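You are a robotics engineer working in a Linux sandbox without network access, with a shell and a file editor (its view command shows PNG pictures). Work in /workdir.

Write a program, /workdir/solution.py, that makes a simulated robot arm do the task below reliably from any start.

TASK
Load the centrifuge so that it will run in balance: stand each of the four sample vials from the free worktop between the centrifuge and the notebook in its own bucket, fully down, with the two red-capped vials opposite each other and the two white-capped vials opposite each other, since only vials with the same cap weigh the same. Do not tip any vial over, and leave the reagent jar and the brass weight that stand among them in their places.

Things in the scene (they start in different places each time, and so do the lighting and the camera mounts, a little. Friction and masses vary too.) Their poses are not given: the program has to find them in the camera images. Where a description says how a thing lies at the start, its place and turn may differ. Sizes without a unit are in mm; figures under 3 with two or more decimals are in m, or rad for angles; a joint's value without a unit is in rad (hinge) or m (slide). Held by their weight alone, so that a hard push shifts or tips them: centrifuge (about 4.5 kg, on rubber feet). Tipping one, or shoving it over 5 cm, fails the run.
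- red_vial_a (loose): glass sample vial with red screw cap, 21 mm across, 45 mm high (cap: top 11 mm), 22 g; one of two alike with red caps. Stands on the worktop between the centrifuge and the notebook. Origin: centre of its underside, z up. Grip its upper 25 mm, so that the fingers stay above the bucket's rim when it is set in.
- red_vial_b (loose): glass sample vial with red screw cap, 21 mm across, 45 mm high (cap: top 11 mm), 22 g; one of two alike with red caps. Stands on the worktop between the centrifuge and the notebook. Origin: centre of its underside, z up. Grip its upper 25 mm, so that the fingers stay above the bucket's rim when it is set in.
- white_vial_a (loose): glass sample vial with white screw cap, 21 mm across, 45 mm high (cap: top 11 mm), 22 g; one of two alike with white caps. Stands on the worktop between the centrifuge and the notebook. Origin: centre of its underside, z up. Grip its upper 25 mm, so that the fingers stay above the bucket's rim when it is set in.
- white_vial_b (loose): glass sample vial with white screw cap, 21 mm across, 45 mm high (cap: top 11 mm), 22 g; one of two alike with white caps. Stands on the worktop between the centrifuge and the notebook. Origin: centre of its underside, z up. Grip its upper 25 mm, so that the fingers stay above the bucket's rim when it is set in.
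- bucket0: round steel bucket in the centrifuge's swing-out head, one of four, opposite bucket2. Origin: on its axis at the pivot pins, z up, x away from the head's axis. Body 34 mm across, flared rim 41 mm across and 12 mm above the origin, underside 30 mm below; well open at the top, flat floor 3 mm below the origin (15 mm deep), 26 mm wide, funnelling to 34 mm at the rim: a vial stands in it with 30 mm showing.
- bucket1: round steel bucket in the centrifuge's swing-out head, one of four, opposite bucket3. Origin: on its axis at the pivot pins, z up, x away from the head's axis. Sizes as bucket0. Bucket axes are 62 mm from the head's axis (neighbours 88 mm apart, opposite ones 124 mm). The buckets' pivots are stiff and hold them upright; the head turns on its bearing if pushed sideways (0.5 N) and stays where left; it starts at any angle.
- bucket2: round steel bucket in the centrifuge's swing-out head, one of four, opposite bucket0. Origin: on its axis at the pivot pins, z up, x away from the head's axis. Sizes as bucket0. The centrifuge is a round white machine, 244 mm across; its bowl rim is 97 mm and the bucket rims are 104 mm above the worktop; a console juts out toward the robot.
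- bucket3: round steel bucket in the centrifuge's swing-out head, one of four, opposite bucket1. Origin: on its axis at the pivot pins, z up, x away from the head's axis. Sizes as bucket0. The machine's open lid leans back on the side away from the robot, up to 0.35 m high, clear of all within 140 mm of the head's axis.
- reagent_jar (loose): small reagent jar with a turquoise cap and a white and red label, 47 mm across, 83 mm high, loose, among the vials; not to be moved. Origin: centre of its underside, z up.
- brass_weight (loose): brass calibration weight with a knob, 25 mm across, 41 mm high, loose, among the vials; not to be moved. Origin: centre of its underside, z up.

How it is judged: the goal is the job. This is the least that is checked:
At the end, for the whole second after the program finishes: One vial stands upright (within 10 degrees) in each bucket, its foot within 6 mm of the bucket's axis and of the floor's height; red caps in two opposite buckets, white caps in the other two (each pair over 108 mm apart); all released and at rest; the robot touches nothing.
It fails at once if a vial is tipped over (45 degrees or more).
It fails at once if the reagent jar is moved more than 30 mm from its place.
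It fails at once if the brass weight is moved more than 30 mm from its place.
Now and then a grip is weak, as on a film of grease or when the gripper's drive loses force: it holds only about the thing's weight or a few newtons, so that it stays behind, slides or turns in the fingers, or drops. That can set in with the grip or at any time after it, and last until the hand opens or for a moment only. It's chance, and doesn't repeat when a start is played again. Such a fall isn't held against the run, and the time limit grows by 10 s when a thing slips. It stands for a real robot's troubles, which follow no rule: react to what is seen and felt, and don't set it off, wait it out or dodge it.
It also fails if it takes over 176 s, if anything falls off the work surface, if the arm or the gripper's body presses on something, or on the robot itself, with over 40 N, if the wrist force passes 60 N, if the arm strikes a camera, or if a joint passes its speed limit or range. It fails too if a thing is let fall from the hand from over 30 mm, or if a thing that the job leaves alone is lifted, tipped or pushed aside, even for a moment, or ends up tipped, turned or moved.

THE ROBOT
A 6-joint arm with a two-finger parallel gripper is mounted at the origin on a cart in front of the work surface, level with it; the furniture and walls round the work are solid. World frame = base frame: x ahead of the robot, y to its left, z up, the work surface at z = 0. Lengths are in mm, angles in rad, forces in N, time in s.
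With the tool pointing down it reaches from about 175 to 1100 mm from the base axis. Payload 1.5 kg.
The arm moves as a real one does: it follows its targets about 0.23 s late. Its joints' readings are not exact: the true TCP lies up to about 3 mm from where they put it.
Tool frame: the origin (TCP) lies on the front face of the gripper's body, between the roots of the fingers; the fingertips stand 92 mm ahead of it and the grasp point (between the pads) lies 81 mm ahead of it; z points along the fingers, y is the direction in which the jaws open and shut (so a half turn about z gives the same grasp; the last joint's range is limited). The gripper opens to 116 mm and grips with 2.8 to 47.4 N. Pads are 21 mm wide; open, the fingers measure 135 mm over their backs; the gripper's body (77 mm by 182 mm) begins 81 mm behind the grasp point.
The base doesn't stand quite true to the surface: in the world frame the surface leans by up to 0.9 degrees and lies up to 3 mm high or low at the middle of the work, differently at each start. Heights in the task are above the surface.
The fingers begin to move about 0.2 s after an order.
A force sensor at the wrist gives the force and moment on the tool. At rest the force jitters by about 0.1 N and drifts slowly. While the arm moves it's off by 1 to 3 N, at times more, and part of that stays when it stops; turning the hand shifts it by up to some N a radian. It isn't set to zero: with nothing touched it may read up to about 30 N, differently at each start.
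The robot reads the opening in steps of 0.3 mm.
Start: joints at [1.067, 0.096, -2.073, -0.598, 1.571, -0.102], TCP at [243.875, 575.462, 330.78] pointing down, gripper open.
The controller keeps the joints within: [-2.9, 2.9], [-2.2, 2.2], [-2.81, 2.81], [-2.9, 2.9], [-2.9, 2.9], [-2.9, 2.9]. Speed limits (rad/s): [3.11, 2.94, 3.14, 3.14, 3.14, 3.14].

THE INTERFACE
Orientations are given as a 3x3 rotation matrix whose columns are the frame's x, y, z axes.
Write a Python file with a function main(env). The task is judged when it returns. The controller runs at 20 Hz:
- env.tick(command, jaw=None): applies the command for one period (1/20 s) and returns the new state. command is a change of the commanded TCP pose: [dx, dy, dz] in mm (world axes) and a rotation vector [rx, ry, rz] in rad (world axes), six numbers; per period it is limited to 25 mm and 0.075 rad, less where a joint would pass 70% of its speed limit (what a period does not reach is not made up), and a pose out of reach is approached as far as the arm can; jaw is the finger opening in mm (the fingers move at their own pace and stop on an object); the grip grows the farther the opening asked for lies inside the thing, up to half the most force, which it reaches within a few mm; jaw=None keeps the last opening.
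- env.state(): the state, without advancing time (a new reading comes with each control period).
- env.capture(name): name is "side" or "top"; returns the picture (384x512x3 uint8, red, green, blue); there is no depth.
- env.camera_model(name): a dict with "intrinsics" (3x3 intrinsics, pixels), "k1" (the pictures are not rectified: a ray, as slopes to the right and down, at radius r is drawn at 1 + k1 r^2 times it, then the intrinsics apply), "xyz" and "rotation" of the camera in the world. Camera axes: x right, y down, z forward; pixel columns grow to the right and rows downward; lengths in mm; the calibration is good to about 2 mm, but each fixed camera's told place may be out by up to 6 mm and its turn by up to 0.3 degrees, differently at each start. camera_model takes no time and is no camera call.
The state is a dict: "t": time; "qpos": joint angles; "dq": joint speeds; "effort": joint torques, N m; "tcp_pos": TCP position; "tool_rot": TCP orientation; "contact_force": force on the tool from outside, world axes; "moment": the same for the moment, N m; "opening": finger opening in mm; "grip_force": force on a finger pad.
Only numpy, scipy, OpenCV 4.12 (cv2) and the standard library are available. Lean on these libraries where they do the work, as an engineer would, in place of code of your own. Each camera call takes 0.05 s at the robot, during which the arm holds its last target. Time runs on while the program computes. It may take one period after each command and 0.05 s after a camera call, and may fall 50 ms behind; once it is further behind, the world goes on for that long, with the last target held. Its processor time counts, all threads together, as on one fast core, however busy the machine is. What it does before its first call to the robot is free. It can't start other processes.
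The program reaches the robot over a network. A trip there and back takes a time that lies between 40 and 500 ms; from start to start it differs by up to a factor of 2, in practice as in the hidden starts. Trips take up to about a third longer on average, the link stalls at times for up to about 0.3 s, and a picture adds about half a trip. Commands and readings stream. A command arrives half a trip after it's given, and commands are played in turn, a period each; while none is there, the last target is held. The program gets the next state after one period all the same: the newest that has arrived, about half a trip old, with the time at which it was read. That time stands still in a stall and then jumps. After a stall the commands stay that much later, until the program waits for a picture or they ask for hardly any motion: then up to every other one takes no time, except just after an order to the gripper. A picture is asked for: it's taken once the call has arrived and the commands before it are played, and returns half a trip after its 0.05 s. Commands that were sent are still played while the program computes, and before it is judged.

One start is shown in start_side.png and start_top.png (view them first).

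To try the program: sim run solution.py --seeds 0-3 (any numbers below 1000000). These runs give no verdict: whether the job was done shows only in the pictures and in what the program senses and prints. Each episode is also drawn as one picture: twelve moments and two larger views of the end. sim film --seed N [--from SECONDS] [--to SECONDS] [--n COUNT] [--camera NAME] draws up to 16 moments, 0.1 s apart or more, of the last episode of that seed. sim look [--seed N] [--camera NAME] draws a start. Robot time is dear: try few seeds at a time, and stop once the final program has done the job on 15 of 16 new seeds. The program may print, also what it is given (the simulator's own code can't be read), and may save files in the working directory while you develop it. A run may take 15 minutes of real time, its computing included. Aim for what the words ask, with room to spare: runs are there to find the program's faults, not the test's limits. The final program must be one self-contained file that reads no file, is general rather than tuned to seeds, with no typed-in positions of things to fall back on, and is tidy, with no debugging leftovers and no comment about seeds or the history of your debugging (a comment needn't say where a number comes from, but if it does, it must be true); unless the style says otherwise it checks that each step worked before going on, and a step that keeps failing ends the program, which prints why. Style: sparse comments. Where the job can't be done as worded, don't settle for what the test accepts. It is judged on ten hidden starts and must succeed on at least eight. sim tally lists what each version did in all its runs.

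View /workdir/start_side.png

View /workdir/start_top.png

```bash
cd /workdir; ls -la; sim --help; nproc; python3 -c "import matplotlib; print(matplotlib.__version__)"
```

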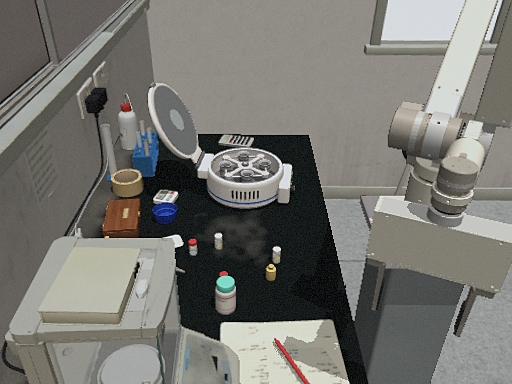

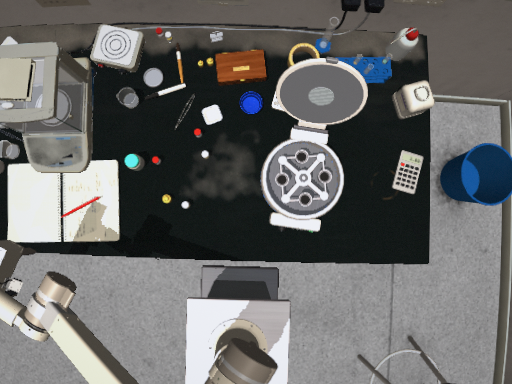

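```text
total 664
drwxr-xr-x  3 agent agent   4096 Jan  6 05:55 .
drwxr-xr-x 23 root  root    4096 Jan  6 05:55 ..
drwxr-xr-x  2 agent agent   4096 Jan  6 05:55 pics
-rw-r--r--  1 agent agent 356599 Jan  1  1970 start_side.png
-rw-r--r--  1 agent agent 305351 Jan  1  1970 start_top.png
usage: sim [-h] {run,look,film,tally} ...

positional arguments:
  {run,look,film,tally}

options:
  -h, --help            show this help message and exit
4
Traceback (most recent call last):
  File "<string>", line 1, in <module>
    import matplotlib; print(matplotlib.__version__)
    ^^^^^^^^^^^^^^^^^
ModuleNotFoundError: No module named 'matplotlib'
```

```bash
cd /workdir; ls pics; sim run --help; sim look --help; sim film --help; sim tally
cat > probe.py <<'E'
import numpy as np, cv2, pickle, time, os
def main(env):
    s=env.state()
    print(s)
    d={}
    for n in ("top","side"):
        d[n]=[env.capture(n) for _ in range(2)]; d[n+'_m']=env.camera_model(n); print(d[n+'_m'], env.state()['t'])
    d['s']=s
    os.makedirs('data',exist_ok=True)
    pickle.dump(d,open('data/start_%d.pkl'%len(os.listdir('data')),'wb'))
E
python3 -c "
import cv2
for n,(a,b,c,d) in dict(top=(110,100,360,250),side=(160,130,320,330)).items():
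    i=cv2.imread(f'start_{n}.png');print(i.shape);cv2.imwrite(f'z_{n}.png',cv2.resize(i[b:d,a:c],None,fx=5,fy=5,interpolation=cv2.INTER_CUBIC))
"
```

View /workdir/z_top.png

View /workdir/z_side.png

```text
usage: sim run [-h] [--seeds SEEDS] [--film] program

positional arguments:
  program

options:
  -h, --help     show this help message and exit
  --seeds SEEDS
  --film
usage: sim look [-h] [--seed SEED] [--camera CAMERA]

options:
  -h, --help       show this help message and exit
  --seed SEED
  --camera CAMERA
usage: sim film [-h] [--seed SEED] [--from START] [--to STOP] [--n N]
                [--camera CAMERA]

options:
  -h, --help       show this help message and exit
  --seed SEED
  --from START
  --to STOP
  --n N
  --camera CAMERA
no runs yet
(384, 512, 3)
(384, 512, 3)
```

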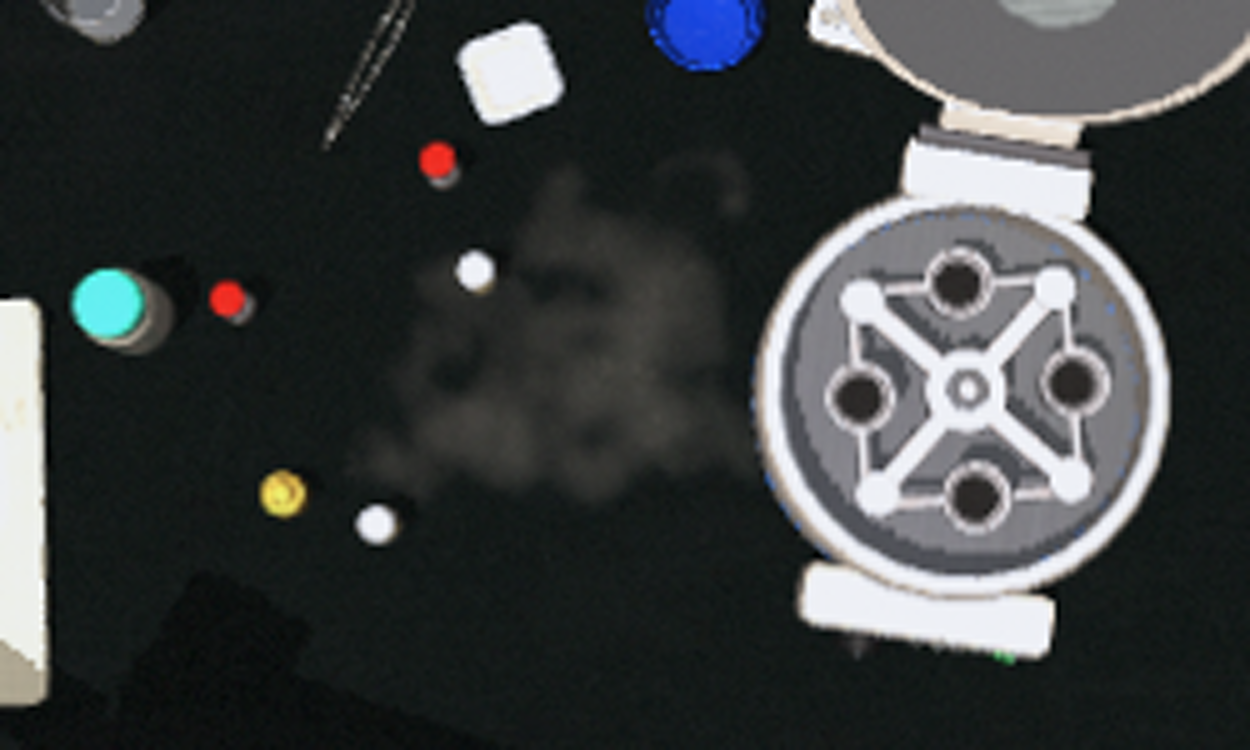

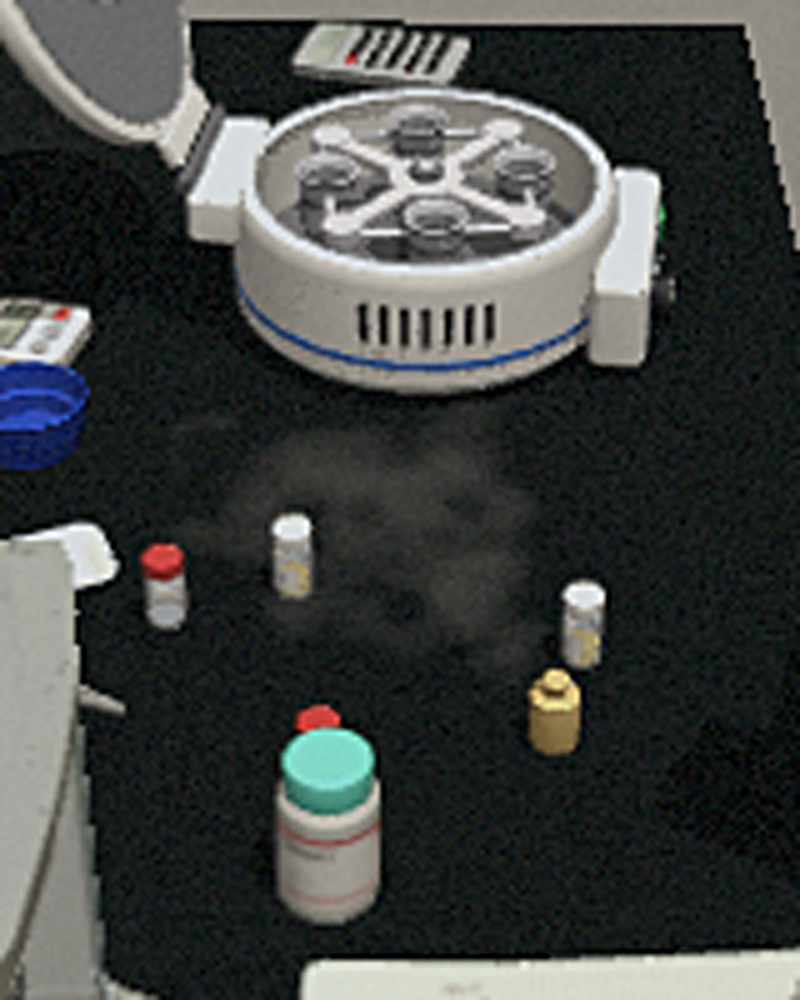

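```bash
cd /workdir; time sim run probe.py --seeds 0-7 2>&1 | head -120; ls pics data
```

```text
seed 0: ran (2.23 s)
  peaks (forces smoothed over 0.04 s; joint_speed as a share of its limit): {'wrist_N': 0.02, 'joint_speed': 0.0}
  printed:
    {'t': 0.0, 'qpos': array([ 1.06747433,  0.0960076 , -2.07377984, -0.59746673,  1.57080267,
           -0.10257033]), 'dq': array([ 0.00048235, -0.00028928, -0.00097095, -0.00073015, -0.0011891 ,
           -0.00029244]), 'effort': array([-3.43443295e-02, -2.89936259e+01,  1.62622630e+01, -2.36670620e+00,
           -7.34681473e-03,  5.21601746e-03]), 'tcp_pos': array([243.73613692, 575.17765873, 330.01620547]), 'tool_rot': array([[ 3.90110004e-01,  9.20767960e-01, -7.40817368e-04],
           [ 9.20767010e-01, -3.90110673e-01, -1.33226900e-03],
           [-1.51571137e-03, -1.62388730e-04, -9.99998838e-01]]), 'contact_force': array([ 2.64802659,  4.95013196, -8.28257991]), 'moment': array([ 0.11889059, -0.15382468, -0.05257126]), 'grip_force': 0.0, 'opening': 115.93800000000002}
    {'intrinsics': array([[452.78626691,   0.        , 246.71235013],
           [  0.        , 452.78626691, 190.02619481],
           [  0.        ,   0.        ,   1.        ]]), 'k1': -0.15979472038532969, 'xyz': array([ 410.88446984,   -7.80609732, 1396.4482886 ]), 'rotation': array([[ 0.00267844, -0.99705997,  0.07657831],
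           [-0.99997405, -0.00215836,  0.00687344],
           [-0.00668795, -0.07659473, -0.99703988]])} 0.3917
    {'intrinsics': array([[462.06843512,   0.        , 254.37485075],
           [  0.        , 462.06843512, 196.37907366],
           [  0.        ,   0.        ,   1.        ]]), 'k1': 0.06382498961068091, 'xyz': array([ 477.75072927, 1073.55138758,  830.12838799]), 'rotation': array([[-0.99992684,  0.00515333,  0.01094331],
           [-0.00617733,  0.56027515, -0.82828353],
           [-0.01039968, -0.82829053, -0.56020232]])} 0.8667
seed 1: ran (2.43 s)
  peaks (forces smoothed over 0.04 s; joint_speed as a share of its limit): {'wrist_N': 0.02, 'joint_speed': 0.0}
  printed:
    {'t': 0.0, 'qpos': array([ 1.06751278,  0.09602746, -2.07382526, -0.59749801,  1.57081514,
           -0.10248365]), 'dq': array([-2.65287843e-04,  1.56176972e-04, -9.90742067e-04,  8.91866387e-05,
            1.12636025e-03,  6.77956569e-04]), 'effort': array([-2.65139266e-01, -2.84088170e+01,  2.08294937e+01, -2.37713037e+00,
            1.24662088e-03,  1.20197203e-02]), 'tcp_pos': array([243.70568673, 575.17574776, 329.98296069]), 'tool_rot': array([[ 3.90154382e-01,  9.20749134e-01, -7.68095290e-04],
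           [ 9.20748153e-01, -3.90155098e-01, -1.35607180e-03],
           [-1.54827823e-03, -1.78144962e-04, -9.99998786e-01]]), 'contact_force': array([ 0.69865075, -4.81847783, -2.13845641]), 'moment': array([-0.03939228,  0.02804169, -0.05619772]), 'grip_force': 0.0, 'opening': 115.93800000000002}
    {'intrinsics': array([[452.78626691,   0.        , 246.71235013],
           [  0.        , 452.78626691, 190.02619481],
           [  0.        ,   0.        ,   1.        ]]), 'k1': -0.15979472038532969, 'xyz': array([ 427.55721769,   -5.69673639, 1390.04856267]), 'rotation': array([[-0.01921786, -0.99902025,  0.03986484],
           [-0.99979324,  0.01893717, -0.00740672],
           [ 0.00664454, -0.03999894, -0.99917763]])} 0.4417
    {'intrinsics': array([[462.06843512,   0.        , 254.37485075],
           [  0.        , 462.06843512, 196.37907366],
           [  0.        ,   0.        ,   1.        ]]), 'k1': 0.06382498961068091, 'xyz': array([ 505.57038726, 1086.12770018,  840.5088068 ]), 'rotation': array([[-9.99935417e-01,  5.05314704e-04, -1.13537431e-02],
           [ 9.65099489e-03,  5.65324552e-01, -8.24812105e-01],
           [ 6.00176007e-03, -8.24868411e-01, -5.65292918e-01]])} 1.0583
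seed 2: ran (2.19 s)
  peaks (forces smoothed over 0.04 s; joint_speed as a share of its limit): {'wrist_N': 0.02, 'joint_speed': 0.0}
  printed:
    {'t': 0.0, 'qpos': array([ 1.06754923,  0.09604097, -2.073803  , -0.59747023,  1.5707756 ,
           -0.10245767]), 'dq': array([-0.00039856, -0.00047659,  0.00040023,  0.0005271 ,  0.00054019,
           -0.00105155]), 'effort': array([ 2.22546317e-02, -2.91601985e+01,  1.62280754e+01, -2.36407083e+00,
           -4.77341210e-03, -9.28833248e-03]), 'tcp_pos': array([243.69275829, 575.18700302, 329.98271071]), 'tool_rot': array([[ 3.90144736e-01,  9.20753242e-01, -7.42584572e-04],
           [ 9.20752201e-01, -3.90145417e-01, -1.39184921e-03],
           [-1.57126565e-03, -1.40713735e-04, -9.99998756e-01]]), 'contact_force': array([-0.19923217, -1.75443803, -7.13433193]), 'moment': array([ 0.06775335,  0.09545417, -0.0235126 ]), 'grip_force': 0.0, 'opening': 115.93800000000002}
    {'intrinsics': array([[452.78626691,   0.        , 246.71235013],
           [  0.        , 452.78626691, 190.02619481],
           [  0.        ,   0.        ,   1.        ]]), 'k1': -0.15979472038532969, 'xyz': array([ 392.82853913,  -29.11596223, 1417.0798823 ]), 'rotation': array([[-0.02936692, -0.99661759,  0.07675264],
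           [-0.99944848,  0.03046756,  0.01320841],
           [-0.0155022 , -0.07632242, -0.99696267]])} 0.4333
    {'intrinsics': array([[462.06843512,   0.        , 254.37485075],
           [  0.        , 462.06843512, 196.37907366],
           [  0.        ,   0.        ,   1.        ]]), 'k1': 0.06382498961068091, 'xyz': array([ 497.97676995, 1071.6213857 ,  847.36515537]), 'rotation': array([[-0.99973042,  0.01828238,  0.01431244],
           [-0.00113223,  0.57730753, -0.81652602],
           [-0.02319072, -0.8163221 , -0.5771312 ]])} 0.8417
seed 3: ran (2.15 s)
  peaks (forces smoothed over 0.04 s; joint_speed as a share of its limit): {'wrist_N': 0.04, 'joint_speed': 0.0}
  printed:
    {'t': 0.0, 'qpos': array([ 1.06751065,  0.09603543, -2.07383465, -0.59747361,  1.57084798,
           -0.10250114]), 'dq': array([-5.24978006e-04,  5.66642200e-04,  1.35842731e-04,  7.92820755e-04,
            6.79150956e-05, -4.48195392e-04]), 'effort': array([ 3.00272380e-01, -2.92019510e+01,  1.62170104e+01, -2.34928581e+00,
            1.42104274e-02, -1.64604609e-03]), 'tcp_pos': array([243.6990988 , 575.17117978, 329.96849238]), 'tool_rot': array([[ 3.90140217e-01,  9.20755094e-01, -8.17010246e-04],
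           [ 9.20754090e-01, -3.90141014e-01, -1.37681349e-03],
           [-1.58645724e-03, -2.15115210e-04, -9.99998718e-01]]), 'contact_force': array([2.36670195, 0.06085945, 0.35847944]), 'moment': array([-0.00691775, -0.03051355, -0.0076935 ]), 'grip_force': 0.0, 'opening': 115.93800000000002}
    {'intrinsics': array([[452.78626691,   0.        , 246.71235013],
           [  0.        , 452.78626691, 190.02619481],
           [  0.        ,   0.        ,   1.        ]]), 'k1': -0.15979472038532969, 'xyz': array([ 390.8087898 ,  -20.88261359, 1409.08310447]), 'rotation': array([[-0.01242543, -0.9971128 ,  0.07491104],
           [-0.9998927 ,  0.01297146,  0.00680681],
           [-0.00775886, -0.07481843, -0.99716699]])} 0.3667
    {'intrinsics': array([[462.06843512,   0.        , 254.37485075],
           [  0.        , 462.06843512, 196.37907366],
           [  0.        ,   0.        ,   1.        ]]), 'k1': 0.06382498961068091, 'xyz': array([ 464.73373495, 1074.3255507 ,  835.22270639]), 'rotation': array([[-0.99916117, -0.02899553,  0.02891738],
           [-0.04033475,  0.57481524, -0.81728854],
           [ 0.00707556, -0.81776935, -0.57550259]])} 0.7917
seed 4: ran (2.31 s)
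  peaks (forces smoothed over 0.04 s; joint_speed as a share of its limit): {'wrist_N': 0.02, 'joint_speed': 0.0}
  printed:
    {'t': 0.0, 'qpos': array([ 1.06751822,  0.09602901, -2.07381751, -0.59744592,  1.5708201 ,
           -0.10250337]), 'dq': array([-9.70091448e-05,  5.25544963e-06, -4.66605314e-04, -1.06962433e-03,
           -7.74155817e-04,  4.47804876e-04]), 'effort': array([-1.84281033e-01, -2.84374920e+01,  1.63992565e+01, -2.37415453e+00,
           -1.95503503e-02, -7.13916665e-03]), 'tcp_pos': array([243.69979428, 575.173577  , 329.97769415]), 'tool_rot': array([[ 3.90131191e-01,  9.20758938e-01, -7.94564847e-04],
           [ 9.20757902e-01, -3.90131955e-01, -1.39388860e-03],
           [-1.59342053e-03, -1.87802441e-04, -9.99998713e-01]]), 'contact_force': array([-5.96999951, -0.56333833, -1.7690363 ]), 'moment': array([ 0.00491709,  0.18202964, -0.05395864]), 'grip_force': 0.0, 'opening': 115.93800000000002}
    {'intrinsics': array([[452.78626691,   0.        , 246.71235013],
           [  0.        , 452.78626691, 190.02619481],
           [  0.        ,   0.        ,   1.        ]]), 'k1': -0.15979472038532969, 'xyz': array([ 424.71141611,   -4.96036791, 1389.45386558]), 'rotation': array([[-0.03283121, -0.99699792,  0.07012314],
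           [-0.99942045,  0.03211768, -0.01127899],
           [ 0.00899293, -0.0704528 , -0.99747458]])} 0.4667
    {'intrinsics': array([[462.06843512,   0.        , 254.37485075],
           [  0.        , 462.06843512, 196.37907366],
           [  0.        ,   0.        ,   1.        ]]), 'k1': 0.06382498961068091, 'xyz': array([ 491.56696607, 1088.93716354,  842.28850829]), 'rotation': array([[-0.99863813, -0.04964998,  0.01602384],
           [-0.04085902,  0.55331367, -0.83197026],
           [ 0.0324411 , -0.83149195, -0.55458878]])} 0.925
seed 5: ran (2.43 s)
  peaks (forces smoothed over 0.04 s; joint_speed as a share of its limit): {'wrist_N': 0.03, 'joint_speed': 0.0}
  printed:
    {'t': 0.0, 'qpos': array([ 1.06752196,  0.09600715, -2.0738206 , -0.59752361,  1.57082622,
           -0.10254408]), 'dq': array([ 0.00027917,  0.00109528, -0.00042649, -0.00101347,  0.00053746,
           -0.0001677 ]), 'effort': array([-5.15409661e-02, -2.10152004e+01,  1.62038836e+01, -2.35215662e+00,
           -2.31115191e-02,  6.04182794e-03]), 'tcp_pos': array([243.70134753, 575.18310913, 330.00257309]), 'tool_rot': array([[ 3.90090335e-01,  9.20776283e-01, -7.53396151e-04],
           [ 9.20775374e-01, -3.90091019e-01, -1.30644176e-03],
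           [-1.49683366e-03, -1.84078319e-04, -9.99998863e-01]]), 'contact_force': array([ 1.07477297, -5.80124931, -1.15528589]), 'moment': array([-0.36085954, -0.11745403,  0.24022141]), 'grip_force': 0.0, 'opening': 115.93800000000002}
    {'intrinsics': array([[452.78626691,   0.        , 246.71235013],
           [  0.        , 452.78626691, 190.02619481],
           [  0.        ,   0.        ,   1.        ]]), 'k1': -0.15979472038532969, 'xyz': array([ 387.30338883,  -26.68982753, 1414.89588698]), 'rotation': array([[-0.01985498, -0.9962138 ,  0.08463947],
           [-0.99974656,  0.0206811 ,  0.00889481],
           [-0.01061157, -0.08444141, -0.99637194]])} 0.5417
    {'intrinsics': array([[462.06843512,   0.        , 254.37485075],
           [  0.        , 462.06843512, 196.37907366],
           [  0.        ,   0.        ,   1.        ]]), 'k1': 0.06382498961068091, 'xyz': array([ 506.3069176 , 1064.49436354,  840.51772988]), 'rotation': array([[-0.99959226,  0.0272592 , -0.00849992],
           [ 0.02279939,  0.58275188, -0.81233025],
           [-0.01719013, -0.81219283, -0.58313576]])} 1.0583
seed 6: ran (2.63 s)
  peaks (forces smoothed over 0.04 s; joint_speed as a share of its limit): {'wrist_N': 0.03, 'joint_speed': 0.0}
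  printed:
    {'t': 0.0, 'qpos': array([ 1.06747634,  0.09599171, -2.07382636, -0.59748645,  1.57076867,
           -0.10246345]), 'dq': array([-4.71288390e-04,  9.94516722e-04, -1.13265293e-05, -1.30294940e-03,
           -5.34883251e-04,  7.43428070e-04]), 'effort': array([-2.47960984e-01, -2.85992085e+01,  1.63635179e+01, -2.35892932e+00,
data:
start_0.pkl
start_1.pkl
start_2.pkl
start_3.pkl
start_4.pkl
start_5.pkl
start_6.pkl
start_7.pkl

pics:

real	0m19.003s
user	0m0.025s
sys	0m0.010s
```

```bash
cd /workdir; cat > lib.py <<'E'
import numpy as np, cv2, pickle
def proj(m,P):
    P=np.asarray(P,float); c=(P-m['xyz'])@m['rotation']; s=c[...,:2]/c[...,2:]
    s=s*(1+m['k1']*(s**2).sum(-1,keepdims=True)); K=m['intrinsics']
    return s*[K[0,0],K[1,1]]+K[:2,2]
def ortho(m,img,z,x0,x1,y0,y1,res):
    xs=np.arange(x1,x0,-res); ys=np.arange(y1,y0,-res)
    X,Y=np.meshgrid(xs,ys,indexing='ij')
    uv=proj(m,np.stack([X,Y,X*0+z],-1)).astype(np.float32)
    return cv2.remap(img,uv[...,0],uv[...,1],cv2.INTER_CUBIC)
E
python3 -c "
from lib import *
T=[];S=[]
for i in range(8):
    d=pickle.load(open(f'data/start_{i}.pkl','rb'))
    T.append(ortho(d['top_m'],d['top'][0],45,250,850,-450,450,1.2)); S.append(d['side'][0])
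cv2.imwrite('a.png',np.vstack([np.hstack(T[i:i+2]) for i in range(0,8,2)])[...,::-1])
cv2.imwrite('b.png',np.vstack([np.hstack(S[i:i+4]) for i in range(0,8,4)])[...,::-1])
"
```

View /workdir/a.png

View /workdir/b.png

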